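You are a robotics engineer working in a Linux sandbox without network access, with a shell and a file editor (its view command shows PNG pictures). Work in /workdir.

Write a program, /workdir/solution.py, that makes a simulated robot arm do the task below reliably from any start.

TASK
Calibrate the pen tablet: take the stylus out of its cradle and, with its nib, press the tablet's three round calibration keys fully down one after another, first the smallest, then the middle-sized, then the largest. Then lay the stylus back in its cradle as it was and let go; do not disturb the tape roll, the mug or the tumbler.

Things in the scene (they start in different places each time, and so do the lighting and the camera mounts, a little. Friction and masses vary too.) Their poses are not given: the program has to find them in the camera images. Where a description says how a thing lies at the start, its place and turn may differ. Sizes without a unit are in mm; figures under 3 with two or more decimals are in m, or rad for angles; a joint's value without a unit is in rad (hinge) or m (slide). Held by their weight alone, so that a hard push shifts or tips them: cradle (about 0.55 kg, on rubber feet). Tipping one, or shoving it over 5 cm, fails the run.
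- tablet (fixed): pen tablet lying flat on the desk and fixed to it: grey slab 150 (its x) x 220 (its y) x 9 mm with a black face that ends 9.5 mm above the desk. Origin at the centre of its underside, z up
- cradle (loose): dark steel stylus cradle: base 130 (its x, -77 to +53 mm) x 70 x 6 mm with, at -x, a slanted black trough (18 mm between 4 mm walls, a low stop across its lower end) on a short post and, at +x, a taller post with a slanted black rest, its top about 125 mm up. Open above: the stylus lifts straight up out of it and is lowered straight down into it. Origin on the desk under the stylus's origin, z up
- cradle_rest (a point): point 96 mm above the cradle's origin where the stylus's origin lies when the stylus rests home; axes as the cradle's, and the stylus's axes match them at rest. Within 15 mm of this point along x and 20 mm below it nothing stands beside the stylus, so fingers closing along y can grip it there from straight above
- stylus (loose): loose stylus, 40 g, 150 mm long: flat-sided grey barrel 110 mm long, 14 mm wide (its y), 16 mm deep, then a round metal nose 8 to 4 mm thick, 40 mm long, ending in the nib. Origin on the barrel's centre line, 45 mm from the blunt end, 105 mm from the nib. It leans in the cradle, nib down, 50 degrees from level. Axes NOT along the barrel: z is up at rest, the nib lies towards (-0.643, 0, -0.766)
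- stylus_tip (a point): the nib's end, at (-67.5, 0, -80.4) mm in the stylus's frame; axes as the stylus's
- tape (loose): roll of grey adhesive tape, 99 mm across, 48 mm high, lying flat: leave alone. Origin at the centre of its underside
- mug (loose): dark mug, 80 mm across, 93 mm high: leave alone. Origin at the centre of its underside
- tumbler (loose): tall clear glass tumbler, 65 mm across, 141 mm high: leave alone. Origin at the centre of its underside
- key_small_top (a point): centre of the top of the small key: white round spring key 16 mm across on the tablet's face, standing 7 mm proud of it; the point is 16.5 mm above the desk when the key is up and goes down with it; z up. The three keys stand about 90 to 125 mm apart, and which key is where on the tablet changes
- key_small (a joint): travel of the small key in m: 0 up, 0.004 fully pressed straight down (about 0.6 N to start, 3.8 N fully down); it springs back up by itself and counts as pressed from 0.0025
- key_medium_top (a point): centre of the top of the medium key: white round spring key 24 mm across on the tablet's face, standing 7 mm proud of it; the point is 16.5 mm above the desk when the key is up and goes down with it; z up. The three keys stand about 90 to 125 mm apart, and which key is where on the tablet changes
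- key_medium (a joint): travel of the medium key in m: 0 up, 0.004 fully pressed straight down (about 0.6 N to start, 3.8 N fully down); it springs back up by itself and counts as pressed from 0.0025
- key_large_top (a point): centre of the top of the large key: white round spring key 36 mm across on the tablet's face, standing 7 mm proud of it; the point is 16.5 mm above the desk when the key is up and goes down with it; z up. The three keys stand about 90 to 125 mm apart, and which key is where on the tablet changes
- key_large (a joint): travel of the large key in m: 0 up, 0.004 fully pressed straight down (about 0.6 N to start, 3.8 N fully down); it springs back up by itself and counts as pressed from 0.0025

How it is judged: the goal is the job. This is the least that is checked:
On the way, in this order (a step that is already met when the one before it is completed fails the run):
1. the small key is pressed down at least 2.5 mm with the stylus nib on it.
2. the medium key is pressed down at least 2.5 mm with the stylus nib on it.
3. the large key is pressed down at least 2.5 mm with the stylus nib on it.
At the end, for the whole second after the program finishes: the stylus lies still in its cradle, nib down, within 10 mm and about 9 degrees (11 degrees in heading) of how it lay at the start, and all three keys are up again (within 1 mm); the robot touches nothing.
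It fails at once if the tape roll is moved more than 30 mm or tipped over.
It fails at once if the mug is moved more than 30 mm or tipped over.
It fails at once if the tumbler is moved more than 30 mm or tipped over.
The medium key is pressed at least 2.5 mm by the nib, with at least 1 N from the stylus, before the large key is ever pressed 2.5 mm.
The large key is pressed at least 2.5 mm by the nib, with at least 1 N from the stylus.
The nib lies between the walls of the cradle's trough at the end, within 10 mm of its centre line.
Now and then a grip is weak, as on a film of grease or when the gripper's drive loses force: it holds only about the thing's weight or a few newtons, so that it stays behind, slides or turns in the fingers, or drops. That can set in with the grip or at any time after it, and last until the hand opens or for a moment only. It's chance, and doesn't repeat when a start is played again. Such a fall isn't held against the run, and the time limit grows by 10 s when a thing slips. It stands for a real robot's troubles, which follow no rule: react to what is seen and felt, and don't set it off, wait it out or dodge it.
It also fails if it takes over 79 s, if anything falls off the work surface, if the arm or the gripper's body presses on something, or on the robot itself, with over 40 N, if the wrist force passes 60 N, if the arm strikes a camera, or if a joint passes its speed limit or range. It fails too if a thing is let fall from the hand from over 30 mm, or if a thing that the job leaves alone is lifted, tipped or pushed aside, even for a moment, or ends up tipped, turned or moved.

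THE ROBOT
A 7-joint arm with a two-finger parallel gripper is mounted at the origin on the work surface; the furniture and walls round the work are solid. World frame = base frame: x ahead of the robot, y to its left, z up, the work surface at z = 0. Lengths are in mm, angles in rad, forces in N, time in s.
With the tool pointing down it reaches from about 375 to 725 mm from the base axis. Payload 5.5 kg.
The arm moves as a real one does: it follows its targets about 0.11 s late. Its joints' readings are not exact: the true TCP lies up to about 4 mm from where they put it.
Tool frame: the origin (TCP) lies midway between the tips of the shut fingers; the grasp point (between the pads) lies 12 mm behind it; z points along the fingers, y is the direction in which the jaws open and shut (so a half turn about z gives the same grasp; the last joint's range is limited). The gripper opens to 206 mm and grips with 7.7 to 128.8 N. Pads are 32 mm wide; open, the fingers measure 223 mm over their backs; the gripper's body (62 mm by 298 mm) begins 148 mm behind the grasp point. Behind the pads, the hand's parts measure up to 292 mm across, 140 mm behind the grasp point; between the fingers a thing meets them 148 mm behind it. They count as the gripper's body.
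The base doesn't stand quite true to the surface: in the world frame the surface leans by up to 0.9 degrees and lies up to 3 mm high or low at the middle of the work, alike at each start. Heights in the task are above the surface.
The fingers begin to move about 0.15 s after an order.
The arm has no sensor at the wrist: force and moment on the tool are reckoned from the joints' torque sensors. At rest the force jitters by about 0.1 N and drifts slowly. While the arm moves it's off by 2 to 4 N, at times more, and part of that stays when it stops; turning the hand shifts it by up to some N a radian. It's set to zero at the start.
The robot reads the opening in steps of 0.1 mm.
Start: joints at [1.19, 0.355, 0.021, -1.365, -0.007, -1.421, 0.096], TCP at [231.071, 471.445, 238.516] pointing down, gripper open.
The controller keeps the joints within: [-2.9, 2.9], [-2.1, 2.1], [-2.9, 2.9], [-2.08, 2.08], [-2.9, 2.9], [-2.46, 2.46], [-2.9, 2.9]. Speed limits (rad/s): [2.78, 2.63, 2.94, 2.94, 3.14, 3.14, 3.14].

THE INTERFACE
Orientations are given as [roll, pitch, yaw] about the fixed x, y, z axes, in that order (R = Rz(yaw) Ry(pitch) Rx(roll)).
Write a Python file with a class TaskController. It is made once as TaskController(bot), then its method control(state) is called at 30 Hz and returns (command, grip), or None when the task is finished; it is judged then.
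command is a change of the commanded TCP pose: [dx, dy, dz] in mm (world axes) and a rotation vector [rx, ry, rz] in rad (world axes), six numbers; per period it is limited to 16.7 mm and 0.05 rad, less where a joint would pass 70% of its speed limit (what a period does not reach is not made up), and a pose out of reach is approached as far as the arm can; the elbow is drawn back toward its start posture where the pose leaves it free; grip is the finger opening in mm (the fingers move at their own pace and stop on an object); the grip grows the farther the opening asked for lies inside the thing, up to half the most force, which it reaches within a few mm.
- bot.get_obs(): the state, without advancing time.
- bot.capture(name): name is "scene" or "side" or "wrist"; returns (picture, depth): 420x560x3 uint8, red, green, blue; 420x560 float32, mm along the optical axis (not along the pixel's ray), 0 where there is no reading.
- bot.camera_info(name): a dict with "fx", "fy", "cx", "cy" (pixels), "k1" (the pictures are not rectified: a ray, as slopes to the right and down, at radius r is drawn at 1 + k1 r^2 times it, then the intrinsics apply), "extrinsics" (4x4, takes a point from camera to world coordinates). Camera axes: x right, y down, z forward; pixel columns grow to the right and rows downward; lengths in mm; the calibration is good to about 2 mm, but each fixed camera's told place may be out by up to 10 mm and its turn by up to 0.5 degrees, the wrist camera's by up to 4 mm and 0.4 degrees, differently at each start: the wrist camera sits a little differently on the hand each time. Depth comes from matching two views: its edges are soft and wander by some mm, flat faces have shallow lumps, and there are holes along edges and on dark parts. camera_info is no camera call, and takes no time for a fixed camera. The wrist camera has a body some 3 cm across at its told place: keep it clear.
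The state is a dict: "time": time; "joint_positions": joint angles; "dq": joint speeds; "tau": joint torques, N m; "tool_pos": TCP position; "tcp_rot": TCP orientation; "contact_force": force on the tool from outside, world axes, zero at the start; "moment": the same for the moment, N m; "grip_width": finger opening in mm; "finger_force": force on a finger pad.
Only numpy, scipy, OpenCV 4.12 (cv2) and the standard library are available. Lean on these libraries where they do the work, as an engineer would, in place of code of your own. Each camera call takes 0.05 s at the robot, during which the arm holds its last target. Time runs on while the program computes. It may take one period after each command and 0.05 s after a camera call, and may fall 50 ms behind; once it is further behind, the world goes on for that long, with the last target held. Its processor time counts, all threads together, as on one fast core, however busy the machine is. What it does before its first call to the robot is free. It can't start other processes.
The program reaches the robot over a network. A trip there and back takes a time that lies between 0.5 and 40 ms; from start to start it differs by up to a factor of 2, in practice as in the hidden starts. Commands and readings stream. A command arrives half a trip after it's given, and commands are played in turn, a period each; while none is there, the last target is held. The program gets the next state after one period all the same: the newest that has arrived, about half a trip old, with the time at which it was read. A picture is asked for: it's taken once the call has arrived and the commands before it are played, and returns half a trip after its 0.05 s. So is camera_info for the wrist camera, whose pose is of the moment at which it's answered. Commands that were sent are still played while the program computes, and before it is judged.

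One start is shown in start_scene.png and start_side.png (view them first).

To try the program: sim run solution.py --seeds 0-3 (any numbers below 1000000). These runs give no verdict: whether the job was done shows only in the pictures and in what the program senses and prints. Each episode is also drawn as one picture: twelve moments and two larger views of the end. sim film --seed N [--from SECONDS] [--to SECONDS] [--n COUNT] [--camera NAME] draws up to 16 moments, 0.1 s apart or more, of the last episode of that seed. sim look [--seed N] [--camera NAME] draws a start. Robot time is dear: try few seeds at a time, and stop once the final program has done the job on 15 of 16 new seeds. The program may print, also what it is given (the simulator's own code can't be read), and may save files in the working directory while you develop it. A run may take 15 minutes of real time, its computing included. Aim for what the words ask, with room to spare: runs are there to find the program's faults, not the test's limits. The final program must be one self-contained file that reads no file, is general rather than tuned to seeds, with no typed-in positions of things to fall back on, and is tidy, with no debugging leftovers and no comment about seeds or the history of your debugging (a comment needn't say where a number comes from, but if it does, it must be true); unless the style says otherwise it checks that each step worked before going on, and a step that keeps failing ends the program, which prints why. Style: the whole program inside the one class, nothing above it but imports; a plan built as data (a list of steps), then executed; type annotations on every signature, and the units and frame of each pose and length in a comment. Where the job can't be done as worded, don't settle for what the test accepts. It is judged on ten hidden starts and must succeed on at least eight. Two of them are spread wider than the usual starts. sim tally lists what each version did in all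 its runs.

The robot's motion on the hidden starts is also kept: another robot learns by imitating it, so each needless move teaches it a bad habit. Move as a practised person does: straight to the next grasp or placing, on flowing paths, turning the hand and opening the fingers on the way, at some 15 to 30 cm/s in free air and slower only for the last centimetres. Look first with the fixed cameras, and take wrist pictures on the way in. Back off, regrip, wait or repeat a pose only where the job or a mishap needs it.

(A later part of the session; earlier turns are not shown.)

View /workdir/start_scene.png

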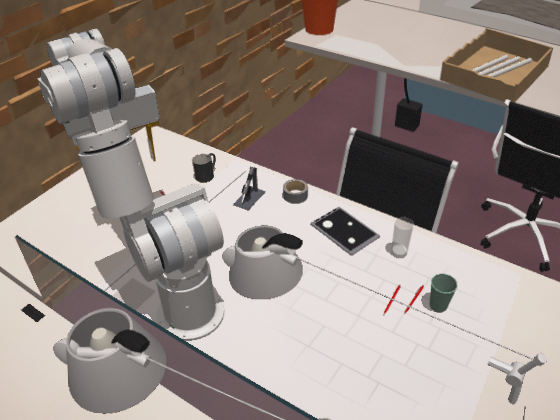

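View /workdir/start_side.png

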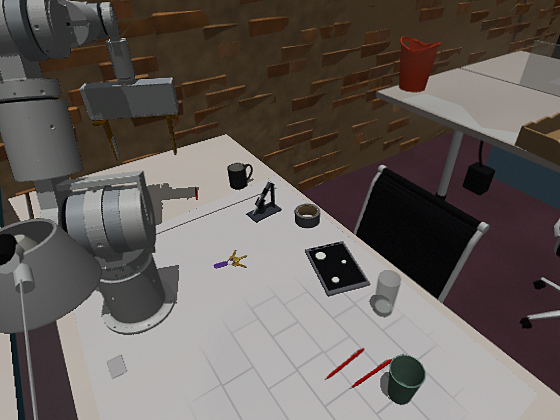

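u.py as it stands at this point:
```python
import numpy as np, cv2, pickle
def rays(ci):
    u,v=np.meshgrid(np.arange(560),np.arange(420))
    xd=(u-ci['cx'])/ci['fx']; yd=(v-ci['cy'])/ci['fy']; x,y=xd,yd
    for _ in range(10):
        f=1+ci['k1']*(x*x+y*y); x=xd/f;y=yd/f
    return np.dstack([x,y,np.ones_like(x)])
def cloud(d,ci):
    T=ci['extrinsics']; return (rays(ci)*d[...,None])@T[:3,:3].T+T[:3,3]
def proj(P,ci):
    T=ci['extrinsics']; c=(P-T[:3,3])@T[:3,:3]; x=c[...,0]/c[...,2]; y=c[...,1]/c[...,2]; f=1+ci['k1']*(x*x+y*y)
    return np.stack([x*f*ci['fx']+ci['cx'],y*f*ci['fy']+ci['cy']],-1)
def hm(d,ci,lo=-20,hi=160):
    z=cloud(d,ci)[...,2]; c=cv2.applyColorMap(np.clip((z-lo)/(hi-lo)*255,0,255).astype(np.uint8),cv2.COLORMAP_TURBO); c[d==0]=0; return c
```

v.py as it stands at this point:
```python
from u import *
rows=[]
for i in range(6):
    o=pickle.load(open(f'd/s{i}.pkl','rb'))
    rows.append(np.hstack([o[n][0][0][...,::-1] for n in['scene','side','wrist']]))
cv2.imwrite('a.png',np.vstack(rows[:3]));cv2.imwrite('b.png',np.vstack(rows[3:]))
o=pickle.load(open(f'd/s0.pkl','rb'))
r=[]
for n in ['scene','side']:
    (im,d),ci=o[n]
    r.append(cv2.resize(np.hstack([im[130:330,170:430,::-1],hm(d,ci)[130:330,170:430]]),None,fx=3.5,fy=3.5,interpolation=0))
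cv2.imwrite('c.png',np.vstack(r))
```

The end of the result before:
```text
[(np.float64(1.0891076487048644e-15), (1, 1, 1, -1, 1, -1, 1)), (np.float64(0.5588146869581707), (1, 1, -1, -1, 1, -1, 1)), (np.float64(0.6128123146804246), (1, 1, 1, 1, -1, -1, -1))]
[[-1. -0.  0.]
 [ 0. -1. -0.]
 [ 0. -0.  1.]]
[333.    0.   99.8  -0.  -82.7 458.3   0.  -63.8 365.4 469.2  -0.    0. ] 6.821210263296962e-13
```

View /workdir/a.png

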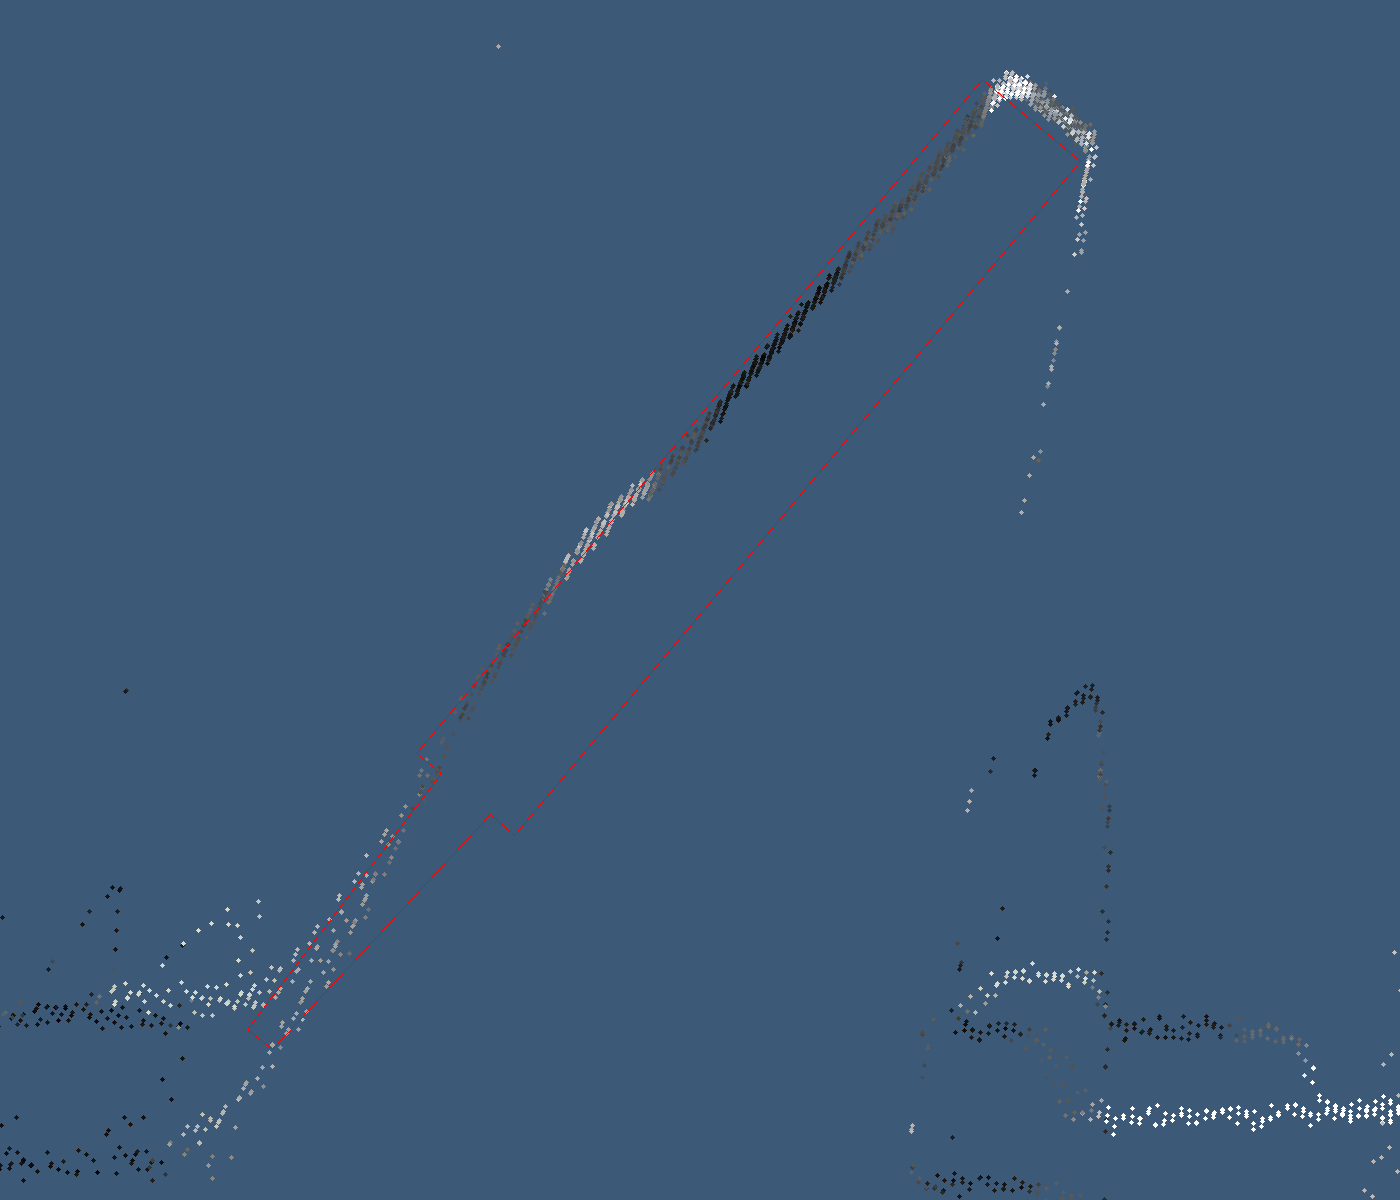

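```bash
cd /workdir; cat > solution.py <<'E'
from collections.abc import Callable, Generator
from itertools import combinations, product
from typing import Any, NamedTuple

import cv2
import numpy as np
from scipy import ndimage
from scipy.optimize import least_squares
from scipy.spatial.transform import Rotation


class TaskController:
    """Takes the stylus, presses the tablet's keys from small to large, and puts it back.

    Lengths are in mm, angles in rad, forces in N, times in s. Poses are 4x4 matrices.
    Poses and points are in the world frame unless a comment names another one:
      tool frame    origin at the TCP, z along the fingers, y across the jaws;
      cradle frame  origin on the desk, x from the trough to the rest, z up;
      barrel frame  the stylus's origin, x to its blunt end, z out of the face with the button.
    A "height" is measured from the desk. A "lean" tips the wrist towards the tool's +x.
    """

    Motion = Generator[None, None, Any]  # a coroutine that yields once per period

    PERIOD = 1 / 30                      # s
    KEY_SIZES = (16.0, 24.0, 36.0)       # mm across, in the order of pressing
    KEY_HEIGHT = 16.5                    # mm above the desk
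    KEY_TRAVEL = 4.0                     # mm
    BASE = (-77.0, 53.0, 35.0, 6.0)      # mm, cradle frame: least x, most x, half width, top
    REST_HEIGHT = 96.0                   # mm, cradle frame: z of the stylus's origin
    SLANT = np.radians(50)               # rad from level, of the stylus in the cradle
    BARREL = (-65.0, 45.0, 8.0)          # mm, barrel frame: least x, most x, half depth
    NIB = np.array([-105.0, 0.0, 0.0])   # mm, barrel frame
    GRASP_DEPTH = 13.0                   # mm from the stylus's origin down to the TCP
    PAD_HALF = 16.0                      # mm, tool frame: half a pad's width along x
    OPEN, SHUT = 50.0, 0.0               # mm between the fingers
    LIFT = 55.0                          # mm up, which frees the stylus from the cradle
    PRESS_FORCE = 5.5                    # N, more than a key's spring gives before its stop
    TRIES = 5                            # attempts at one step

    class Fault(Exception):
        """A step's check has failed; the text says why."""

    class View(NamedTuple):
        """One picture with what is needed to measure in it."""
        rgb: np.ndarray      # colours
        grey: np.ndarray     # brightness
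        lens: dict           # intrinsics, pixels
        pose: np.ndarray     # camera pose, world frame, mm
        points: np.ndarray   # a point per pixel, world frame, mm; NaN without depth
        height: np.ndarray   # mm above the desk per pixel; NaN without depth
        desk: np.ndarray     # (a, b, c) of the desk's plane z = a x + b y + c, world frame, mm
        white: float         # brightness of the desk

    def __init__(self, bot: Any) -> None:
        cv2.setNumThreads(1)
        self.bot = bot
        self.plan = [
            ("find the cradle and the tablet", self._survey, ()),
            ("take the stylus", self._take, ()),
            ("press the small key", self._press, (0,)),
            ("press the medium key", self._press, (1,)),
            ("press the large key", self._press, (2,)),
            ("lay the stylus back", self._put_back, ()),
        ]
        self.runner = self._execute()
        self.state = bot.get_obs()
        self.grip = float(self.state["grip_width"])  # mm, ordered opening
        self.goal = self._coordinates(self._tool())  # where the strokes under way will end
        self.sent = self._tool()                     # TCP pose ordered so far
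        self.strokes = []                # [change of coordinates, periods done, periods in all]
        self.rays = {}                   # per camera: each pixel's ray, camera frame, z = 1
        self.mount_fix = np.zeros(3)     # mm, wrist camera's frame: its true less its told place
        self.desk = np.zeros(3)          # as View.desk
        self.clutter = np.zeros((0, 3))  # mm: world x, y and height of what stands on the desk
        self.cradle = np.eye(4)          # pose of the cradle frame
        self.keys = np.zeros((3, 3))     # mm, world frame: centres of the keys' tops
        self.key_range = np.full(3, np.inf)  # mm from which the wrist camera saw each key
        self.hold = None                 # barrel frame in the tool frame; None if not held
        self.hold_seen = None            # the same as the wrist camera measured it
        self.slips = 0                   # slips seen in the present grip

    def control(self, state: dict) -> tuple[np.ndarray, float] | None:
        """Advances the plan by a period; returns the TCP's change (mm, rad, world axes)."""
        self.state = state
        try:
            next(self.runner)
        except StopIteration:
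            return None
        for stroke in self.strokes:
            stroke[1] += 1
        self.strokes = [s for s in self.strokes if s[1] < s[2]]
        now = self.goal - self._remaining()
        target = self._hand(now[:3], *now[3:])
        turn = Rotation.from_matrix(target[:3, :3] @ self.sent[:3, :3].T).as_rotvec()
        command = np.r_[target[:3, 3] - self.sent[:3, 3], turn]
        self.sent = target
        return command, self.grip

    def _execute(self) -> Motion:
        """Runs the plan; after a fault it gets hold of the stylus and repeats the step."""
        for name, step, arguments in self.plan:
            for attempt in range(self.TRIES):
                try:
                    if attempt and step != self._survey:
                        yield from self._recover(needed=step != self._put_back)
                    yield from step(*arguments)
                    print(f"{self.state['time']:.1f} s, {name}: done")
                    break
                except self.Fault as fault:
                    print(f"{self.state['time']:.1f} s, {name}: {fault}")
                    yield from self._brake()
            else:
                print(f"Stopped: could not {name} in {self.TRIES} tries")
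                return

    # ------------------------------------------------------------------ steps of the plan

    def _survey(self) -> Motion:
        """Finds the things with the fixed cameras and calibrates the wrist camera."""
        views = [self._look(name) for name in ("side", "scene")]
        self._calibrate(self._look("wrist"))
        score, self.cradle = max(map(self._find_cradle, views), key=lambda found: found[0])
        if score < 0.55:
            raise self.Fault("the cradle is not in sight")
        keys = [k for k in map(self._find_tablet, views) if k is not None]
        if not keys:
            raise self.Fault("the tablet is not in sight")
        self.keys = max(keys, key=lambda k: np.ptp(k[:, 0]) > 0)
        self.clutter = np.vstack([self._find_clutter(view) for view in views])
        yield

    def _take(self) -> Motion:
        """Flies to the cradle, measures it on the way in and grips the stylus."""
        if self.hold is not None:
            return
        self._go(self._raised(self._grasp(), 85))
        while self._distance_left() > 25:
            if np.isinf(self.key_range).all() and self._in_sight(self.keys):
                self._update_keys(self._look("wrist"))
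                break
            yield
        yield from self._until(lambda: self._distance_left() < 25)
        view = self._look("wrist")
        yield
        self._update_cradle(view)
        self._go(self._raised(self._grasp(), 85))
        yield
        self._update_keys(view)
        yield from self._until(lambda: self._time_left() < 0.4)
        yield from self._grip_stylus(self._grasp(), self._rest())

    def _press(self, index: int) -> Motion:
        """Carries the nib to a key and pushes the key down to its stop."""
        hover = 22.0  # mm of the nib above the keys, on the way
        far = np.linalg.norm((self._nib() - self.keys[index])[:2]) > 150 or self._at_cradle()
        if far or self.slips:
            yield from self._lift()
            hover = max(hover, self._nib(self._goal())[2] - self.keys[index][2])
        else:
            self._go(self._raised(self._goal(), self.keys[index][2] + hover - self._nib()[2]), 0.45)
            yield from self._wait(0.2)
            self._inspect()
        if np.isinf(self.key_range[index]) and not far:
            yield from self._seek_key(index)
        self._go(self._over_key(index, hover))
        if far:
            yield from self._until(lambda: self._distance_left() < 75)
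            self._inspect()
            if np.isinf(self.key_range[index]):
                yield from self._seek_key(index)
            self._go(self._over_key(index, hover))
        yield from self._until(lambda: self._time_left() < 0.4)
        self._go(self._raised(self._goal(), 7 - hover), 0.7 if far else 0.55)
        yield from self._until(lambda: self._time_left() < 0.15)
        yield from self._push_key(index)

    def _put_back(self) -> Motion:
        """Lowers the stylus into the cradle, lets go and checks how it lies."""
        if self.hold is not None:
            yield from self._seat()
        self._go(self._raised(self._grasp(), 75))
        yield from self._settle(3.0)
        lying = self._find_in_cradle(self._look("wrist"))
        if lying is None or not self._is_home(lying):
            raise self.Fault("the stylus does not lie home in the cradle")

    # ------------------------------------------------------------------ parts of steps

    def _grip_stylus(self, grasp: np.ndarray, stylus: np.ndarray) -> Motion:
        """Goes down to the TCP pose `grasp` and shuts on the barrel, whose pose is `stylus`."""
        self._go(grasp, 1.0)
        yield from self._descend(20.0)
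        if self.strokes:
            raise self.Fault("the fingers met something on the way down")
        yield from self._settle(2.0)
        self.grip = self.SHUT
        yield from self._wait(0.25)
        yield from self._until(lambda: self.state["finger_force"] > 30, 0.7)
        if not 11 < self.state["grip_width"] < 24:
            raise self.Fault("the fingers did not shut on the barrel")
        self.hold, self.slips = np.linalg.inv(self._tool()) @ stylus, 0
        self.hold[1, 3] = 0.0
        seen = self._fit_profile(self._look("wrist"), self._tool(), self.hold)
        self.hold_seen = self.hold if seen is None or self._gap(seen, self.hold) > 6 else seen

    def _lift(self) -> Motion:
        """Raises the stylus until the nib is free to travel, and checks that it came along."""
        rise = self.LIFT + self.KEY_HEIGHT - self._height(self._nib(self._goal()))  # mm
        if rise > 3:
            self._go(self._raised(self._goal(), rise), 0.7)
            yield from self._wait(0.55)
        self._inspect()

    def _push_key(self, index: int) -> Motion:
        """Creeps down until a key's stop is felt, and checks that its spring came before."""
        top = self.keys[index][2]  # mm, world z
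        trace = []                 # (nib above the key's top in mm, upward force in N)
        while True:
            trace.append((self._nib()[2] - top, self.state["contact_force"][2]))
            level, force = np.array(trace).T
            force -= np.median(force[level >= min(1.5, level[0])][-8:])
            if force[-1] > self.PRESS_FORCE:
                break
            if self._nib(self._goal())[2] < top - self.KEY_TRAVEL - 7:
                raise self.Fault("the key's stop was not felt")
            speed = 18.0 if level[-1] > 0 else 11.0  # mm/s
            self._go(self._raised(self._goal(), -speed * self.PERIOD), self.PERIOD)
            yield from self._wait(self.PERIOD)
        before_stop = force[(level > level[-1] + 0.9) & (level < level[-1] + 2.5)]
        if level[-1] > 1 or not before_stop.size or before_stop.mean() < 0.9:
            self.key_range[index] = np.inf
            raise self.Fault("the nib met something hard, not the key's spring")

    def _seat(self) -> Motion:
        """Carries the stylus over the cradle, lowers it in and opens the fingers."""
        rise = self.LIFT + self.KEY_HEIGHT - self._height(self._nib(self._goal()))  # mm
        if rise > 3:
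            self._go(self._raised(self._goal(), rise), 0.7)
            yield from self._wait(0.55 if self._at_cradle() else 0.25)
        seat = self._seat_pose()
        if seat is None:
            raise self.Fault("the stylus lies too askew in the hand to reach the cradle")
        self._go(self._raised(seat, self.LIFT))
        yield from self._until(lambda: self._time_left() < 0.3)
        self._inspect()
        self._go(self._raised(seat, 0.5), 1.1)
        yield from self._descend(8.0)
        if self.strokes:
            yield from self._brake()
            if self._tool()[2, 3] > seat[2, 3] + 10:
                raise self.Fault("the stylus met the cradle too early")
        yield from self._settle(1.2)
        yield from self._release()

    def _release(self) -> Motion:
        """Opens the fingers."""
        self.hold, self.grip = None, self.OPEN
        yield from self._until(lambda: self.state["grip_width"] > 28, 1.5)

    def _inspect(self) -> None:
        """Takes a wrist picture to refine the keys and to see that the stylus has not slipped."""
        view = self._look("wrist")
        self._update_keys(view)
        if self._update_hold(view):
            raise self.Fault("the stylus has slipped in the fingers")

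    # ------------------------------------------------------------------ mishaps

    def _seek_key(self, index: int) -> Motion:
        """Draws the hand back so that a key the wrist camera has missed lies before the fingers."""
        pose = self._over_key(index, 75)
        pose[:2, 3] -= 70 * pose[:2, 0]
        side = np.sign(pose[:2, 1] @ (pose - self.cradle)[:2, 3])
        pose[:2, 3] += 70 * side * pose[:2, 1]
        self._go(pose)
        yield from self._settle(3.0)
        self._inspect()
        if np.isinf(self.key_range[index]):
            raise self.Fault("the key is not in sight")

    def _recover(self, needed: bool) -> Motion:
        """Gets the stylus firmly in hand; it may stay home in the cradle unless `needed`."""
        spot = self._tool()[:3, 3]  # mm, world frame: where to look for a lost stylus
        if self.hold is not None and self.state["grip_width"] > 11:
            clear = self.LIFT if self._at_cradle() else 15.0  # mm of the nib above the keys
            rise = clear + self.KEY_HEIGHT - self._height(self._nib(self._goal()))
            self._go(self._raised(self._goal(), max(rise, 0.0)))
            yield from self._settle(3.0)
            self._update_hold(self._look("wrist"))
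            if self._seat_pose() is None:
                spot = yield from self._lay_down(0.0)
            elif needed and self.slips:
                yield from self._seat()
                spot = self.cradle[:3, 3]
            else:
                return
        yield from self._release()
        for _ in range(5):
            stylus, turn = yield from self._search(spot)
            if turn is None:
                if needed or not self._is_home(stylus):
                    grasp = self._grasp()
                    grasp[:3, 3] += (stylus - self._rest())[:3, 3]
                    yield from self._grip_stylus(grasp, stylus)
                return
            roll = yield from self._pick_up(stylus, turn)
            if not turn and self._seat_pose() is not None:
                return
            spot = yield from self._lay_down(-roll)
        raise self.Fault("the stylus could not be turned the right way up")

    def _search(self, spot: np.ndarray) -> Motion:
        raise self.Fault("todo")
        yield

    def _pick_up(self, stylus: np.ndarray, turn: int) -> Motion:
        raise self.Fault("todo")
        yield

    def _lay_down(self, roll: float) -> Motion:
        raise self.Fault("todo")
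        yield

    # ------------------------------------------------------------------ poses of the job

    def _rest(self) -> np.ndarray:
        """Pose of the barrel frame when the stylus lies home."""
        return self.cradle @ self._pose([0, 0, self.REST_HEIGHT], pitch=-self.SLANT)

    def _grasp(self) -> np.ndarray:
        """TCP pose that grips the stylus at home from straight above."""
        yaw = np.arctan2(self.cradle[1, 0], self.cradle[0, 0])
        point = self._rest()[:3, 3] - [0, 0, self.GRASP_DEPTH]
        ahead = np.cos(yaw - np.arctan2(point[1], point[0])) > -0.8
        return self._hand(point, yaw if ahead else yaw + np.pi)

    def _over_key(self, index: int, above: float) -> np.ndarray:
        """TCP pose with the nib `above` mm over a key that turns the hand the least."""
        for lean, turn in product((0, -0.15, 0.15, -0.3, 0.3), (0, 0.4, -0.4, 0.9, -0.9, 1.6, -1.6)):
            pose = self._hand(np.zeros(3), self.goal[3] + turn, lean)
            pose[:3, 3] = self.keys[index] + [0, 0, above] - self._nib(pose)
            if self._reachable(pose) and self._reachable(self._raised(pose, -above)):
                return pose
        raise self.Fault("the key is out of reach")

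    def _seat_pose(self, hold: np.ndarray | None = None) -> np.ndarray | None:
        """TCP pose that lays the stylus home, or so nearly that it slides there; else None."""
        hold = self.hold if hold is None else hold
        for tip in (0.0, 0.06, -0.06, 0.12, -0.12):  # rad off the cradle's slant
            pose = self._rest() @ self._pose([0, 0, 0], pitch=tip) @ np.linalg.inv(hold)
            pose = self._raised(pose, 60 * abs(tip))
            # mm, barrel frame at home: the pads' tips must stay above the trough's walls
            tips = self._apply(np.linalg.inv(self._rest()) @ pose,
                               np.outer([-1, 0, 1], [self.PAD_HALF, 0, 0]))
            free = tips[:, 0].min() > -30 and tips[:, 0].max() < 22
            if free and pose[2, 2] < -0.75 and self._reachable(self._raised(pose, self.LIFT)) \
                    and self._reachable(pose):
                return pose
        return None

    def _is_home(self, stylus: np.ndarray) -> bool:
        """Whether a pose of the barrel frame is that of the stylus at home."""
        off = np.linalg.inv(self._rest()) @ stylus
        return np.linalg.norm(off[:3, 3]) < 6 and off[0, 0] > np.cos(0.09)

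    def _at_cradle(self) -> bool:
        """Whether the TCP is over the cradle."""
        return np.linalg.norm((self._tool() - self.cradle)[:2, 3]) < 70

    def _nib(self, tool: np.ndarray | None = None) -> np.ndarray:
        """The held stylus's nib (mm, world frame) at a TCP pose, by default the present one."""
        return self._apply((self._tool() if tool is None else tool) @ self.hold, self.NIB)

    def _height(self, point: np.ndarray) -> float:
        """Height in mm of a world point."""
        return point[2] - self.desk @ [point[0], point[1], 1]

    def _gap(self, one: np.ndarray, other: np.ndarray) -> float:
        """The most, in mm, that an end of the stylus differs between two of its poses."""
        ends = np.array([self.NIB, [self.BARREL[1], 0, 0]])
        return np.linalg.norm(self._apply(one, ends) - self._apply(other, ends), axis=1).max()

    def _reachable(self, pose: np.ndarray) -> bool:
        """Whether the arm, elbow up, reaches a TCP pose with room to its joints' limits."""
        shoulder, upper, fore, hand = 333.0, 458.3, 365.4, 469.2  # mm along the links
        arm_offset, wrist_offset = 17.1, 63.8                     # mm across them
        wrist = pose[:3, 3] - hand * pose[:3, 2] - [0, 0, shoulder]
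        axis = np.array([-wrist[1], wrist[0], 0]) / np.hypot(*wrist[:2])  # of joint 6
        for _ in range(3):
            x, y, z = wrist + wrist_offset * axis
            radius = np.hypot(x, y)
            span = np.hypot(radius, z)
            if not 440 < span < 805 or radius < 200:
                return False
            bend = np.arccos((span ** 2 + fore ** 2 - upper ** 2) / (2 * span * fore))
            forearm = self._pose([0, 0, 0], np.arctan2(y, x) - arm_offset / radius,
                                 np.arctan2(radius, z) + bend)[:3, :3]
            local = forearm.T @ pose[:3, :3]
            q5 = np.arctan2(local[1, 2], local[0, 2])
            axis = forearm @ [-np.sin(q5), np.cos(q5), 0]
        q6, q7 = np.arccos(local[2, 2]), np.arctan2(-local[2, 1], local[2, 0])
        return abs(q5) < 1.5 and 0.3 < q6 < 2.3 and abs(q7) < 2.7

    # ------------------------------------------------------------------ motion

    def _go(self, pose: np.ndarray, duration: float | None = None) -> None:
        """Starts a minimum-jerk stroke to a TCP pose; strokes that overlap add up to a curve."""
        change = self._coordinates(pose) - self.goal
        if duration is None:
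            length, angle = np.linalg.norm(change[:3]), np.linalg.norm(change[3:])
            duration = max(0.4, length / 210, np.sqrt(length / 130), angle / 0.6, np.sqrt(angle))
        self.strokes.append([change, 0, max(1, round(duration / self.PERIOD))])
        self.goal = self.goal + change

    def _remaining(self, ahead: int = 0) -> np.ndarray:
        """The change of coordinates that the strokes have left after `ahead` more periods."""
        left = np.zeros(6)
        for change, done, periods in self.strokes:
            t = min(1.0, (done + ahead) / periods)
            left += change * (1 - t ** 3 * (10 - 15 * t + 6 * t * t))
        return left

    def _distance_left(self) -> float:
        """Distance in mm from the ordered TCP to the goal."""
        return np.linalg.norm(self._remaining()[:3])

    def _time_left(self) -> float:
        """Time in s until the last stroke ends."""
        return max((periods - done for _, done, periods in self.strokes), default=0) * self.PERIOD

    def _until(self, done: Callable[[], bool], timeout: float = 10.0) -> Motion:
        """Lets the strokes run until `done` or for `timeout` s, watching the grip meanwhile."""
        for _ in range(round(timeout / self.PERIOD)):
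            if done():
                return
            yield
            if self.hold is not None and self.state["grip_width"] < 10:
                self.hold = None
                raise self.Fault("the stylus has left the fingers")

    def _wait(self, duration: float) -> Motion:
        """Lets the strokes run for `duration` s."""
        yield from self._until(lambda: False, duration)

    def _descend(self, limit: float) -> Motion:
        """Lets the strokes run to their end, or until the upward force has grown by `limit` N."""
        yield from self._wait(0.3)
        limit += self.state["contact_force"][2]
        yield from self._until(lambda: not self.strokes or self.state["contact_force"][2] > limit)

    def _settle(self, tolerance: float) -> Motion:
        """Lets the strokes end and the TCP come within `tolerance` mm of the goal."""
        yield from self._until(lambda: not self.strokes)
        yield from self._until(
            lambda: np.linalg.norm(self.state["tool_pos"] - self.goal[:3]) < tolerance, 0.5)

    def _brake(self) -> Motion:
        """Drops the strokes under way and slows to a stop; a descent stops at once."""
        step = self._remaining() - self._remaining(1)
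        step[2] = max(step[2], 0.0)
        self.goal, self.strokes = self.goal - self._remaining(), []
        for share in np.linspace(0.9, 0.0, 7):
            self.goal = self.goal + share * step
            yield

    # ------------------------------------------------------------------ cameras

    def _look(self, name: str) -> View:
        """Takes a picture and fits the desk's plane in it."""
        lens = self.bot.camera_info(name)
        rgb, depth = self.bot.capture(name)
        pose = np.array(lens["extrinsics"], float)
        if name == "wrist":
            pose = pose @ self._pose(self.mount_fix)
        if name not in self.rays:
            pixels = np.indices(depth.shape, np.float32)[::-1].transpose(1, 2, 0)
            self.rays[name] = self._unproject(lens, pixels).astype(np.float32)
        depth = np.where(depth > 0, depth, np.float32(np.nan))
        points = cv2.transform(self.rays[name] * depth[..., None], pose[:3])
        grey = cv2.cvtColor(rgb, cv2.COLOR_RGB2GRAY).astype(np.float32)
        sample = points[::5, ::5]
        near = self._in_workspace(sample) & (np.abs(sample[..., 2]) < 25)
        if near.sum() < 50:
            raise self.Fault(f"the {name} camera does not see the desk")
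        terms, z = np.c_[sample[near][:, :2], np.ones(near.sum())], sample[near][:, 2]
        white = float(np.percentile(grey[::5, ::5][near], 75))
        keep = grey[::5, ::5][near] > 0.35 * white
        for _ in range(3):
            desk = np.linalg.lstsq(terms[keep], z[keep], rcond=None)[0]
            error = np.abs(terms @ desk - z)
            keep = error < 3.5 * np.median(error[keep])
        height = points @ np.float32([-desk[0], -desk[1], 1]) - np.float32(desk[2])
        return self.View(rgb, grey, lens, pose, points, height, desk, white)

    def _calibrate(self, view: View) -> None:
        """Corrects the wrist camera's place by where it sees the ochre tips of the open fingers."""
        red, _, blue = cv2.split(cv2.GaussianBlur(view.rgb.astype(np.float32), (3, 3), 0.6))
        tint = (red - blue) / (red + blue + 30)
        shifts = []  # mm, camera frame
        for side in (-1, 1):
            # mm, tool frame: the middle of the fingertip's edge on the camera's side
            tip = self._apply(self._tool(), [15.5, side * (self.state["grip_width"] / 2 + 5), -1])
            told = self._project(view, tip)
            u, v = np.rint(told).astype(int) - 14
            patch = tint[v:v + 29, u:u + 29]
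            rows, columns = np.nonzero(patch > (np.median(patch[:4]) + np.percentile(patch, 97)) / 2)
            if len(rows) < 20 or rows.min() == 0:
                break
            edge = rows <= rows.min() + 1
            seen = np.array([u + columns[edge].mean(), v + rows[edge].mean() - 1.5])
            rays = self._unproject(view.lens, np.array([told, seen]))
            shifts.append((rays[0] - rays[1]) * self._apply(np.linalg.inv(view.pose), tip)[2])
        if len(shifts) == 2 and np.linalg.norm(np.mean(shifts, axis=0)) < 8:
            self.mount_fix = self.mount_fix + np.mean(shifts, axis=0)
        told = np.array(view.lens["extrinsics"], float)
        self.mount = np.linalg.inv(self._tool()) @ told @ self._pose(self.mount_fix)

    def _in_sight(self, points: np.ndarray) -> bool:
        """Whether world points (mm) lie in the wrist camera's view, beside the hand."""
        x, y, z = self._apply(np.linalg.inv(self._tool() @ self.mount), points).T
        beside = (np.abs(x / z) > 0.33) | (y / z < 0)
        return self.state["grip_width"] < self.OPEN + 10 and bool(
            np.all(beside & (np.abs(x / z) < 0.7) & (y / z > -0.55) & (y / z < 0.2)))

    @staticmethod
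    def _unproject(lens: dict, pixels: np.ndarray) -> np.ndarray:
        """Rays (camera frame, z = 1) through pixels (column, row)."""
        u, v = (pixels[..., 0] - lens["cx"]) / lens["fx"], (pixels[..., 1] - lens["cy"]) / lens["fy"]
        drawn, scale = u * u + v * v, 1.0
        for _ in range(5):
            scale = 1 + lens["k1"] * drawn / scale ** 2
        return np.stack([u / scale, v / scale, np.ones_like(u)], -1)

    def _project(self, view: View, points: np.ndarray) -> np.ndarray:
        """Pixels (column, row) of world points (mm)."""
        local, lens = self._apply(np.linalg.inv(view.pose), points), view.lens
        slopes = local[..., :2] / local[..., 2:]
        slopes = slopes * (1 + lens["k1"] * (slopes ** 2).sum(-1, keepdims=True))
        return slopes * [lens["fx"], lens["fy"]] + [lens["cx"], lens["cy"]]

    def _at_height(self, view: View, pixels: np.ndarray, height: float) -> np.ndarray:
        """World points (mm) where the rays through pixels are `height` mm above the desk."""
        rays = self._unproject(view.lens, pixels) @ view.pose[:3, :3].T
        normal, eye = np.r_[-view.desk[:2], 1], view.pose[:3, 3]
        return eye + rays * ((view.desk[2] + height - normal @ eye) / (rays @ normal))[..., None]

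    def _sample(self, view: View, image: np.ndarray, points: np.ndarray) -> np.ndarray:
        """Values of one of a view's images at world points (mm); NaN outside the picture."""
        pixels = np.moveaxis(self._project(view, points), -1, 0)
        return ndimage.map_coordinates(image, pixels[::-1], order=1, cval=np.nan)

    # ------------------------------------------------------------------ finding things

    @staticmethod
    def _in_workspace(points: np.ndarray) -> np.ndarray:
        """Which world points (mm) lie in or near the ring that the arm reaches."""
        radius = np.hypot(points[..., 0], points[..., 1])
        return (radius > 280) & (radius < 900) & (points[..., 0] > 0)

    def _find_clutter(self, view: View) -> np.ndarray:
        """World x, y and height (mm) of what stands on the desk, on a 15 mm grid."""
        tall = self._in_workspace(view.points) & (view.height > 28) & (view.height < 170)
        tall = ndimage.binary_opening(tall, np.ones((2, 2)))
        return 15 * np.unique(np.rint(np.c_[view.points[tall][:, :2], view.height[tall]] / 15), axis=0)

    def _find_cradle(self, view: View) -> tuple[float, np.ndarray]:
        """Matches the cradle's outline at each tall thing; returns the best score and pose."""
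        back, front, half, top = self.BASE
        slanted = self._pose([0, 0, self.REST_HEIGHT], pitch=-self.SLANT)
        boxes = np.array([  # corners, mm, cradle frame: base, two posts, barrel, trough
            list(product((back, front), (-half, half), (0, top))),
            list(product((32, 40), (-14, 14), (0, 120))),
            list(product((-38, -20), (-10, 10), (0, 50))),
            self._apply(slanted, list(product(self.BARREL[:2], (-7, 7), (-8, 8)))),
            self._apply(slanted, list(product((-68, -33), (-13, 13), (-12, 8))))])
        tall = self._in_workspace(view.points) & (view.height > 55) & (view.height < 150)
        labels, _ = ndimage.label(cv2.dilate(tall.astype(np.uint8), np.ones((5, 5))))
        dark = np.clip(0.75 - view.grey / view.white, 0, 0.4).astype(np.float32)
        best = (0.0, np.eye(4))
        for number, window in enumerate(ndimage.find_objects(labels), 1):
            blob = view.points[window][tall[window] & (labels[window] == number)]
            if len(blob) < 20:
                continue
            foot = np.r_[np.median(blob[:, :2], axis=0), 1]
            foot[2] = view.desk @ foot
            centre = self._project(view, foot)
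            scale = view.lens["fx"] / self._apply(np.linalg.inv(view.pose), foot)[2]  # pixels/mm
            slack, border = int(45 * scale), 3  # pixels
            for yaw in np.arange(0, 2 * np.pi, np.pi / 24):
                drawn = self._project(view, self._apply(self._pose(foot, yaw), boxes))
                corner = np.floor(drawn.min((0, 1))) - border
                size = (np.ceil(drawn.max((0, 1))) + border - corner).astype(int)
                outline = np.zeros(3 * size[::-1], np.float32)
                for box in drawn:
                    cv2.fillConvexPoly(outline, cv2.convexHull(np.int32(3 * (box - corner) + 1.5)), 1)
                outline = cv2.resize(outline, size, interpolation=cv2.INTER_AREA)
                patch = cv2.getRectSubPix(dark, size + 2 * slack, corner + (size - 1) / 2)
                _, score, _, place = cv2.minMaxLoc(cv2.matchTemplate(patch, outline, cv2.TM_CCOEFF_NORMED))
                if score > best[0]:
                    best = (score, self._pose(self._at_height(view, centre + place - slack, 0), yaw))
        return best

    def _update_cradle(self, view: View) -> None:
        """Refines the cradle's pose on the edges of its dark base in a wrist picture."""
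        back, front, half, top = self.BASE
        edges = np.array(  # mm, cradle frame: x, y on the base's outline and the outward normal
            [(x, s * half, 0, s) for x in np.linspace(back + 16, front - 16, 20) for s in (-1, 1)]
            + [(x, y, s, 0) for y in np.linspace(-26, 26, 12) for x, s in ((back, -1), (front, 1))])
        spots, normals = (np.c_[edges[:, k:k + 2], np.zeros(len(edges))] for k in (0, 2))
        terms = np.c_[normals[:, :2], np.cross(spots, normals)[:, 2]]
        tilt = self._pose([0, 0, 0], 0, -view.desk[0], view.desk[1])
        place, yaw = self.cradle[:2, 3], np.arctan2(self.cradle[1, 0], self.cradle[0, 0])
        for reach in (22, 8, 4, 0):  # mm searched to each side of the outline
            pose = tilt @ self._pose([0, 0, 0], yaw)
            pose[:3, 3] = np.r_[place, view.desk @ np.r_[place, 1]]
            if not reach:
                break
            steps = np.arange(-reach - 2, reach + 2.1, 0.5)
            lines = self._apply(pose, (spots + [0, 0, top])[:, None] + steps[:, None] * normals[:, None])
            grey = self._sample(view, view.grey, lines)
            grey[self._sample(view, view.height, lines) > 25] = np.nan
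            inner, outer = grey[:, :-8], grey[:, 8:]
            contrast = np.nan_to_num(np.log((outer + 5) / (inner + 5)))
            rise = np.nan_to_num(grey[:, 5:-3] - grey[:, 3:-5]) * (contrast > 0.4)
            pick = (contrast if reach > 4 else rise).argmax(1)
            good = contrast[np.arange(len(pick)), pick] > 0.5
            offsets, rows = steps[4:-4][pick][good], terms[good]
            if good.sum() < 20:
                raise self.Fault("the wrist camera does not see the cradle's base")
            fit = least_squares(lambda p: rows @ p - offsets, np.zeros(3), lambda p: rows.copy(),
                                loss="soft_l1", f_scale=0.5, x_scale=[1, 1, 0.02], ftol=1e-4)
            place, yaw = place + pose[:2, :2] @ fit.x[:2], yaw + fit.x[2]
        on_edge = np.abs(fit.fun) < 1.5
        if on_edge.sum() < 20 or np.abs(rows[on_edge, 0]).sum() < 4:
            raise self.Fault("the cradle's outline does not fit the wrist picture")
        self.cradle, self.desk = pose, view.desk

    def _find_discs(self, view: View) -> list[tuple[np.ndarray, float, float]]:
        """Light spots on black at key height: (centre in world mm, mm across, roundness 0 to 1)."""
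        discs = []
        for level in (0.27, 0.42, 0.6):  # shares of the desk's brightness
            mask = (view.grey > level * view.white).astype(np.uint8)
            _, labels, stats, _ = cv2.connectedComponentsWithStats(mask, connectivity=4)
            for number in np.flatnonzero((stats[:, 4] > 2) & (stats[:, 2:4].max(1) < 55)):
                u, v, width, depth, _ = stats[number]
                if min(u, v) < 3 or u + width + 3 > mask.shape[1] or v + depth + 3 > mask.shape[0]:
                    continue
                window = np.s_[v - 3:v + depth + 3, u - 3:u + width + 3]
                heights = view.height[window]
                if np.mean(np.abs(heights - 12) > 22) > 0.1:
                    continue
                blob, grey = labels[window] == number, view.grey[window]
                wide = cv2.dilate(blob.astype(np.uint8), np.ones((3, 3))) > 0
                ring = (cv2.dilate(blob.astype(np.uint8), np.ones((5, 5))) > 0) & ~wide
                black, light = np.median(grey[ring]), np.percentile(grey[blob], 75)
                if light < 2.2 * black or light < 0.3 * view.white:
                    continue
                share = np.clip((grey[wide] - black) / (light - black), 0, 1)
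                pixels = np.argwhere(wide)[:, ::-1] + [u - 3.0, v - 3.0]
                middle = np.average(pixels, axis=0, weights=share)
                centre, right, down = self._at_height(view, middle + np.eye(3, 2, -1), self.KEY_HEIGHT)
                size = 2 * np.sqrt(share.sum() * np.linalg.norm(np.cross(right - centre, down - centre)) / np.pi)
                spread = np.linalg.eigvalsh(np.cov(
                    self._at_height(view, pixels, self.KEY_HEIGHT)[:, :2].T, aweights=share, bias=True))
                if 11 < size < 48 and self._in_workspace(centre) \
                        and all(np.linalg.norm(centre - disc[0]) > 15 for disc in discs):
                    discs.append((centre, size, size / 4 / np.sqrt(spread[1])))
        return discs

    def _find_tablet(self, view: View) -> np.ndarray | None:
        """The keys (world mm) in a fixed camera; their middle thrice if one of them is hidden."""
        discs = sorted((d for d in self._find_discs(view) if d[2] > 0.6), key=lambda d: d[1])
        triples = [t for t in combinations(discs, 3)
                   if all(70 < np.linalg.norm(a[0] - b[0]) < 150 for a, b in combinations(t, 2))]
        if triples:
            best = min(triples, key=lambda t: sum(abs(d[1] - s) for d, s in zip(t, self.KEY_SIZES)))
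            return np.array([disc[0] for disc in best])
        return np.tile(np.mean([d[0] for d in discs], axis=0), (3, 1)) if discs else None

    def _update_keys(self, view: View) -> None:
        """Takes from a wrist picture each whole key that it sees from nearer than before."""
        for centre, size, roundness in self._find_discs(view):
            index = np.abs(np.subtract(self.KEY_SIZES, size)).argmin()
            distance = np.linalg.norm(centre - view.pose[:3, 3])  # mm
            near = np.linalg.norm(centre - self.keys[index]) < (150 if np.isinf(self.key_range[index]) else 15)
            if near and roundness > 0.93 and abs(size - self.KEY_SIZES[index]) < 3.5 \
                    and distance < self.key_range[index]:
                self.keys[index], self.key_range[index] = centre, distance

    def _update_hold(self, view: View) -> bool:
        """Measures the stylus in the fingers; returns whether it has moved there."""
        seen = self._fit_profile(view, view.pose @ np.linalg.inv(self.mount), self.hold_seen)
        if seen is not None and self._gap(seen, self.hold_seen) < 3.0:
            return False
        self.slips += 1
        if seen is not None:
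            self.hold = self.hold_seen = seen
        return True

    def _find_in_cradle(self, view: View) -> np.ndarray | None:
        """Pose of the barrel frame if a wrist picture from above shows the stylus in the cradle."""
        frame = self._grasp()
        seen = self._fit_profile(view, frame, np.linalg.inv(frame) @ self._rest())
        return None if seen is None else frame @ seen

    def _fit_profile(self, view: View, frame: np.ndarray, guess: np.ndarray) -> np.ndarray | None:
        """Fits the barrel to the depth in the plane y = 0 of the pose `frame`.

        The guess and the result are poses of the barrel frame in that frame, in mm.
        """
        inverse = np.linalg.inv(frame)
        across = view.points @ np.float32(inverse[1, :3]) + np.float32(inverse[1, 3])
        to_guess = np.linalg.inv(frame @ guess)
        points = self._apply(to_guess, view.points[np.abs(across) < 1.5])[:, ::2]
        eye = self._apply(to_guess, view.pose[:3, 3])[::2]
        points = points[np.linalg.norm(points - eye, axis=1) > 150]
        bearing = (points - eye) @ -eye / np.linalg.norm(points - eye, axis=1) / np.linalg.norm(eye)
        points = points[bearing > np.cos(0.35)]
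        points = np.vstack([eye, points[::len(points) // 200 + 1]]).astype(np.float32)
        least, most, half = self.BARREL
        middle, length = (least + most) / 2, (most - least) / 2

        def rate(trials: np.ndarray, blur: float) -> tuple[np.ndarray, np.ndarray]:
            """For (x mm, z mm, pitch rad) off the guess: points that agree, rays that meet it."""
            x, z, pitch = np.float32(trials).T[..., None]
            cos, sin = np.cos(pitch), np.sin(pitch)
            along = cos * points[:, 0] - sin * points[:, 1] - x - middle
            up = sin * points[:, 0] + cos * points[:, 1] - z
            off = np.maximum(np.abs(along) - length, np.abs(up) - half)[:, 1:]
            enter, leave = -np.inf, np.inf
            for value, bound in ((along, length - 1), (up, half - 1)):
                run = value[:, 1:] - value[:, :1] + 1e-6
                one, two = (-bound - value[:, :1]) / run, (bound - value[:, :1]) / run
                enter, leave = np.maximum(enter, np.minimum(one, two)), np.minimum(leave, np.maximum(one, two))
            met = enter < leave
            through = met & (enter + leave < 2) & (enter < 0.96)
            agree = np.where(through, -1, np.maximum(0, 1 - (off / blur) ** 2))
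            return agree.sum(1), met.sum(1)

        grid = np.array(list(product(range(-2, 3), repeat=3))) * [1, 1, 0.02]
        for wide in (False, True):
            best = np.zeros(3)
            if wide:
                trials = np.mgrid[-50:61:5, -24:25:4, -1.3:1.31:0.1].reshape(3, -1).T
                best = trials[rate(trials, 5.0)[0].argmax()]
            for step in (2.0, 1.0, 0.5, 0.25):  # mm
                scores, met = rate(best + step * grid, 2.0 + step)
                best = best + step * grid[scores.argmax()]
            if scores.max() > max(12, (0.65 if wide else 0.8) * met[scores.argmax()]):
                return guess @ self._pose([0, 0, 0], pitch=best[2]) @ self._pose([best[0], 0, best[1]])
        return None

    # ------------------------------------------------------------------ pose arithmetic

    @staticmethod
    def _pose(point: Any, yaw: float = 0.0, pitch: float = 0.0, roll: float = 0.0) -> np.ndarray:
        """Pose at a point (mm), turned by Rz(yaw) Ry(pitch) Rx(roll)."""
        pose = np.eye(4)
        pose[:3, :3], pose[:3, 3] = Rotation.from_euler("ZYX", [yaw, pitch, roll]).as_matrix(), point
        return pose

    def _hand(self, point: np.ndarray, yaw: float, lean: float = 0.0, roll: float = 0.0) -> np.ndarray:
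        """TCP pose at a world point (mm); without lean and roll the fingers point down."""
        return self._pose(point, yaw, lean, roll + np.pi)

    @staticmethod
    def _coordinates(pose: np.ndarray) -> np.ndarray:
        """A TCP pose as x, y, z (world mm), yaw, lean, roll; the yaw suits the last joint's range."""
        yaw, lean, roll = Rotation.from_matrix(pose[:3, :3] * [1, -1, -1]).as_euler("ZYX")
        bearing = np.arctan2(pose[1, 3], pose[0, 3])
        return np.r_[pose[:3, 3], bearing + (yaw - bearing + np.pi) % (2 * np.pi) - np.pi, lean, roll]

    def _tool(self) -> np.ndarray:
        """TCP pose as the robot reads it."""
        return self._pose(self.state["tool_pos"], *self.state["tcp_rot"][::-1])

    def _goal(self) -> np.ndarray:
        """TCP pose at which the strokes under way will end."""
        return self._hand(self.goal[:3], *self.goal[3:])

    def _raised(self, pose: np.ndarray, rise: float) -> np.ndarray:
        """A pose moved `rise` mm along the world's z."""
        return self._pose([0, 0, rise]) @ pose

    @staticmethod
    def _apply(pose: np.ndarray, points: Any) -> np.ndarray:
        """Points (mm) taken from a pose's frame to the frame that the pose is given in."""
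        return np.asarray(points) @ pose[:3, :3].T + pose[:3, 3]
E
sed -i 's|^        self.mount_fix = np.zeros(3) .*|&\n        self.mount = np.eye(4)           # wrist camera'"'"'s corrected pose in the tool frame|' solution.py
cat > off.py <<'E'
from u import *
import time
from solution import TaskController as T
np.set_printoptions(suppress=True,linewidth=200,precision=2)
class B:
    def __init__(s,o): s.o=o
    def get_obs(s): return s.o['st']
    def capture(s,n): return s.o[n][0]
    def camera_info(s,n): return s.o[n][1]
def xyy(p): return np.r_[p[:3,3],np.degrees(np.arctan2(p[1,0],p[0,0]))]
def xza(p): return None if p is None else np.r_[p[0,3],p[2,3],np.degrees(np.arctan2(-p[2,0],p[0,0]))]
if __name__=='__main__':
  for i in range(5,-1,-1):
    b=B(pickle.load(open(f'd/s{i}.pkl','rb'))); c=T(b); t=time.process_time(); list(c._survey()); print(i,'t',round(time.process_time()-t,3),c.mount_fix,len(c.clutter))
    for n in('side','scene'):
        v=c._look(n); s,p=c._find_cradle(v); print('  ',n,round(s,2),xyy(p),[np.r_[d[0][:2],d[1:]] for d in c._find_discs(v)])
  c0=c.cradle
  for f in ('p0','p1'):
    for k,(n,pic,ci,st) in enumerate(pickle.load(open(f'd/{f}.pkl','rb'))[1]):
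        b.o['wrist']=(pic,ci); c.state=st; t0=time.process_time(); v=c._look('wrist'); t1=time.process_time(); D=c._find_discs(v); t2=time.process_time(); c.cradle=c0
        try: c._update_cradle(v); r=xyy(c._grasp())
        except T.Fault as e: r='-'
        t3=time.process_time(); h=c._fit_profile(v,c._tool(),np.linalg.inv(c._grasp())@c._rest()); t4=time.process_time()
        print(f,k,(np.diff([t0,t1,t2,t3,t4])*1e3).round(),r,xza(h),[np.r_[d[0],d[1:]] for d in D])
E
OMP_NUM_THREADS=1 python3 off.py
```

```text
5 t 0.339 [0.16 3.05 0.  ] 1154
   side 0.81 [518.93 -62.38   5.53 -15.  ] [array([386.65, 284.27,  23.77,   0.86]), array([459.29, 225.34,  36.81,   0.93]), array([400.05, 165.85,  16.3 ,   0.8 ])]
   scene 0.85 [ 495.52 -640.28   -9.19 -172.5 ] [array([404.8 , 169.09,  19.33,   0.72]), array([464.02, 228.66,  38.53,   0.88])]
4 t 0.332 [1.37 1.4  0.  ] 1108
   side 0.85 [557.97 209.09   2.78 -15.  ] [array([ 540.54, -126.4 ,   23.22,    0.92]), array([ 567.49, -214.11,   15.92,    0.84]), array([ 473.65, -225.9 ,   35.26,    0.95])]
   scene 0.85 [ 477.39 -641.61   -0.6  -172.5 ] [array([ 532.04, -120.49,   25.6 ,    0.86]), array([ 558.97, -207.59,   18.65,    0.78]), array([ 464.99, -219.74,   37.39,    0.92])]
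3 t 0.334 [ 1.43 -0.6   0.  ] 1101
   side 0.83 [ 482.29 -642.94   -4.89 -157.5 ] [array([590.92, 142.12,  35.77,   0.93]), array([517.79, 182.64,  25.07,   0.88]), array([537.49,  70.66,  17.2 ,   0.81])]
   scene 0.86 [ 491.63 -643.38   -5.05 -172.5 ] [array([511.69, 187.97,  26.47,   0.82]), array([532.01,  76.11,  20.33,   0.77]), array([585.64, 148.13,  38.89,   0.88])]
2 t 0.285 [ 0.15 -2.7   0.  ] 1119
   side 0.73 [602.15 421.63   7.85 -90.  ] [array([482.89, -50.67,  36.2 ,   0.94]), array([ 539.9 , -127.23,   24.56,    0.92]), array([ 449.94, -169.63,   16.42,    0.87]), array([636.14, 363.5 ,  16.5 ,   0.58]), array([621.94, 152.01,  19.51,   0.38]), array([ 419.6 , -205.72,   27.48,    0.49])]
   scene 0.79 [ 484.96 -633.     -2.73 -165.  ] [array([ 524.01, -127.72,   27.18,    0.79]), array([ 434.07, -169.7 ,   18.86,    0.8 ])]
1 t 0.278 [ 3.95 -1.45  0.  ] 1054
   side 0.77 [ 476.09 -641.6    -6.83 -172.5 ] [array([570.12, 214.5 ,  17.76,   0.76]), array([516.95, 145.36,  25.89,   0.88]), array([500.21, 274.69,  37.1 ,   0.87]), array([551.43, -93.25,  13.31,   0.44])]
   scene 0.82 [ 493.03 -637.09   -1.38  180.  ] [array([567.45, 224.76,  20.22,   0.74]), array([514.31, 154.99,  26.87,   0.82]), array([497.24, 283.76,  38.73,   0.87])]
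0 t 0.332 [ 0.88 -2.66  0.  ] 1068
   side 0.91 [487.92 218.53  -3.68   7.5 ] [array([471.58, 176.74,  21.18,   0.47]), array([479.4 , -18.16,  16.76,   0.85]), array([527.8 , -93.66,  24.93,   0.9 ]), array([ 430.85, -122.  ,   36.23,    0.94])]
   scene 0.87 [491.65 213.08  10.24   7.5 ] [array([ 526.46, -101.14,   25.91,    0.85])]
p0 0 [ 4.  5.  7. 73.] [488.55 215.56  84.68   8.98] None []
p0 1 [ 4. 13.  5. 34.] [489.87 214.15  86.37   8.96] None [array([528.65, -95.92,  15.98,  25.  ,   0.91]), array([480.91, -20.8 ,  17.44,  17.12,   0.88])]
p0 2 [ 3. 12.  6. 25.] [490.84 214.1   86.6    8.72] None [array([529.68, -95.55,  16.26,  25.08,   0.91]), array([481.89, -20.45,  17.67,  17.04,   0.88])]
p0 3 [ 4.  7.  5. 22.] [489.62 214.59  86.13   9.03] None [array([528.65, -95.14,  15.87,  24.89,   0.91]), array([546.38,  10.18,  16.72,  24.36,   0.47])]
p0 4 [ 3.  9.  5. 21.] [489.44 212.85  86.92   8.97] None [array([480.91, -22.1 ,  17.21,  16.33,   0.94])]
p0 5 [ 3. 16.  6. 20.] [492.12 209.55  88.21  10.41] None []
p0 6 [ 3.  9.  5. 20.] [490.64 212.3   89.69  10.47] None [array([529.55, -95.79,  17.15,  23.84,   0.98]), array([481.96, -20.84,  19.06,  16.48,   0.94]), array([ 433.68, -123.42,   17.77,   36.29,    0.97])]
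p1 0 [ 4.  8.  5. 29.] [490.08 213.75  86.78   8.97] None [array([528.77, -95.98,  16.13,  24.85,   0.91]), array([480.8 , -21.28,  17.61,  16.47,   0.89]), array([ 432.56, -123.48,   17.  ,   37.06,    0.94])]
p1 1 [3. 6. 5. 2.] [490.36 213.17  86.28   8.53] [  5.79 -13.92  48.79] [array([481.52, -20.92,  17.34,  17.03,   0.86])]
p1 2 [3. 6. 5. 2.] [490.4  213.46  86.64   8.89] [  5.64 -13.38  48.84] [array([481.8 , -20.74,  17.55,  17.02,   0.86])]
p1 3 [3. 8. 5. 2.] [489.93 213.88  86.66   9.55] [  5.46 -13.49  48.29] [array([529.4 , -95.55,  16.06,  25.  ,   0.91]), array([481.6 , -20.58,  17.51,  16.79,   0.9 ]), array([ 433.24, -123.12,   16.89,   37.01,    0.94])]
p1 4 [3. 5. 5. 2.] [491.83 211.26  89.11   9.89] [  5.29 -13.38  49.15] [array([530.5 , -96.12,  16.97,  24.54,   0.95])]
p1 5 [3. 5. 5. 2.] [491.88 211.61  89.23  10.18] [  5.64 -13.59  47.42] [array([530.6 , -96.26,  17.08,  24.54,   0.94])]
p1 6 [3. 5. 5. 2.] [491.52 211.93  89.21   9.58] [  5.29 -13.38  49.13] [array([530.37, -95.97,  17.1 ,  24.52,   0.95])]
p1 7 [3. 4. 5. 2.] [492.77 209.54  90.22   9.01] [  5.29 -13.38  49.1 ] []
p1 8 [3. 4. 5. 2.] [492.41 208.96  90.34   9.46] [  5.63 -13.62  47.66] []
p1 9 [3. 4. 5. 2.] [492.1  210.93  90.44  10.15] [  5.29 -13.38  49.11] []
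p1 10 [ 3. 12.  5.  2.] [492.06 209.64  89.79   9.08] [  5.63 -13.69  48.38] [array([530.08, -96.65,  17.56,  23.73,   0.97]), array([482.6 , -21.67,  19.38,  16.5 ,   0.94])]
p1 11 [ 3. 13.  5.  2.] - [  5.64 -13.56  47.14] [array([530.13, -96.89,  17.55,  23.68,   0.97]), array([482.69, -21.96,  19.36,  16.55,   0.93])]
p1 12 [3. 9. 6. 2.] [491.43 210.26  89.84   9.45] [  5.46 -13.44  47.8 ] [array([530.1 , -96.15,  17.53,  23.7 ,   0.97]), array([482.49, -21.  ,  19.38,  16.52,   0.93])]
p1 13 [3. 8. 5. 2.] [489.64 214.3   86.57   9.11] [  5.13 -13.11  48.26] [array([528.98, -95.16,  15.78,  24.91,   0.91]), array([481.1 , -20.42,  17.3 ,  16.6 ,   0.89]), array([ 432.86, -122.77,   16.65,   37.1 ,    0.94])]
p1 14 [3. 6. 5. 2.] [490.38 213.25  86.42   8.59] [  5.46 -13.49  48.24] [array([481.58, -20.93,  17.46,  17.  ,   0.86])]
p1 15 [ 3.  8.  5. 26.] [490.09 213.67  86.68   8.62] None [array([529.25, -95.66,  16.14,  24.92,   0.91]), array([481.19, -21.17,  17.59,  16.08,   0.87]), array([ 433.04, -123.23,   17.01,   37.06,    0.94])]
```

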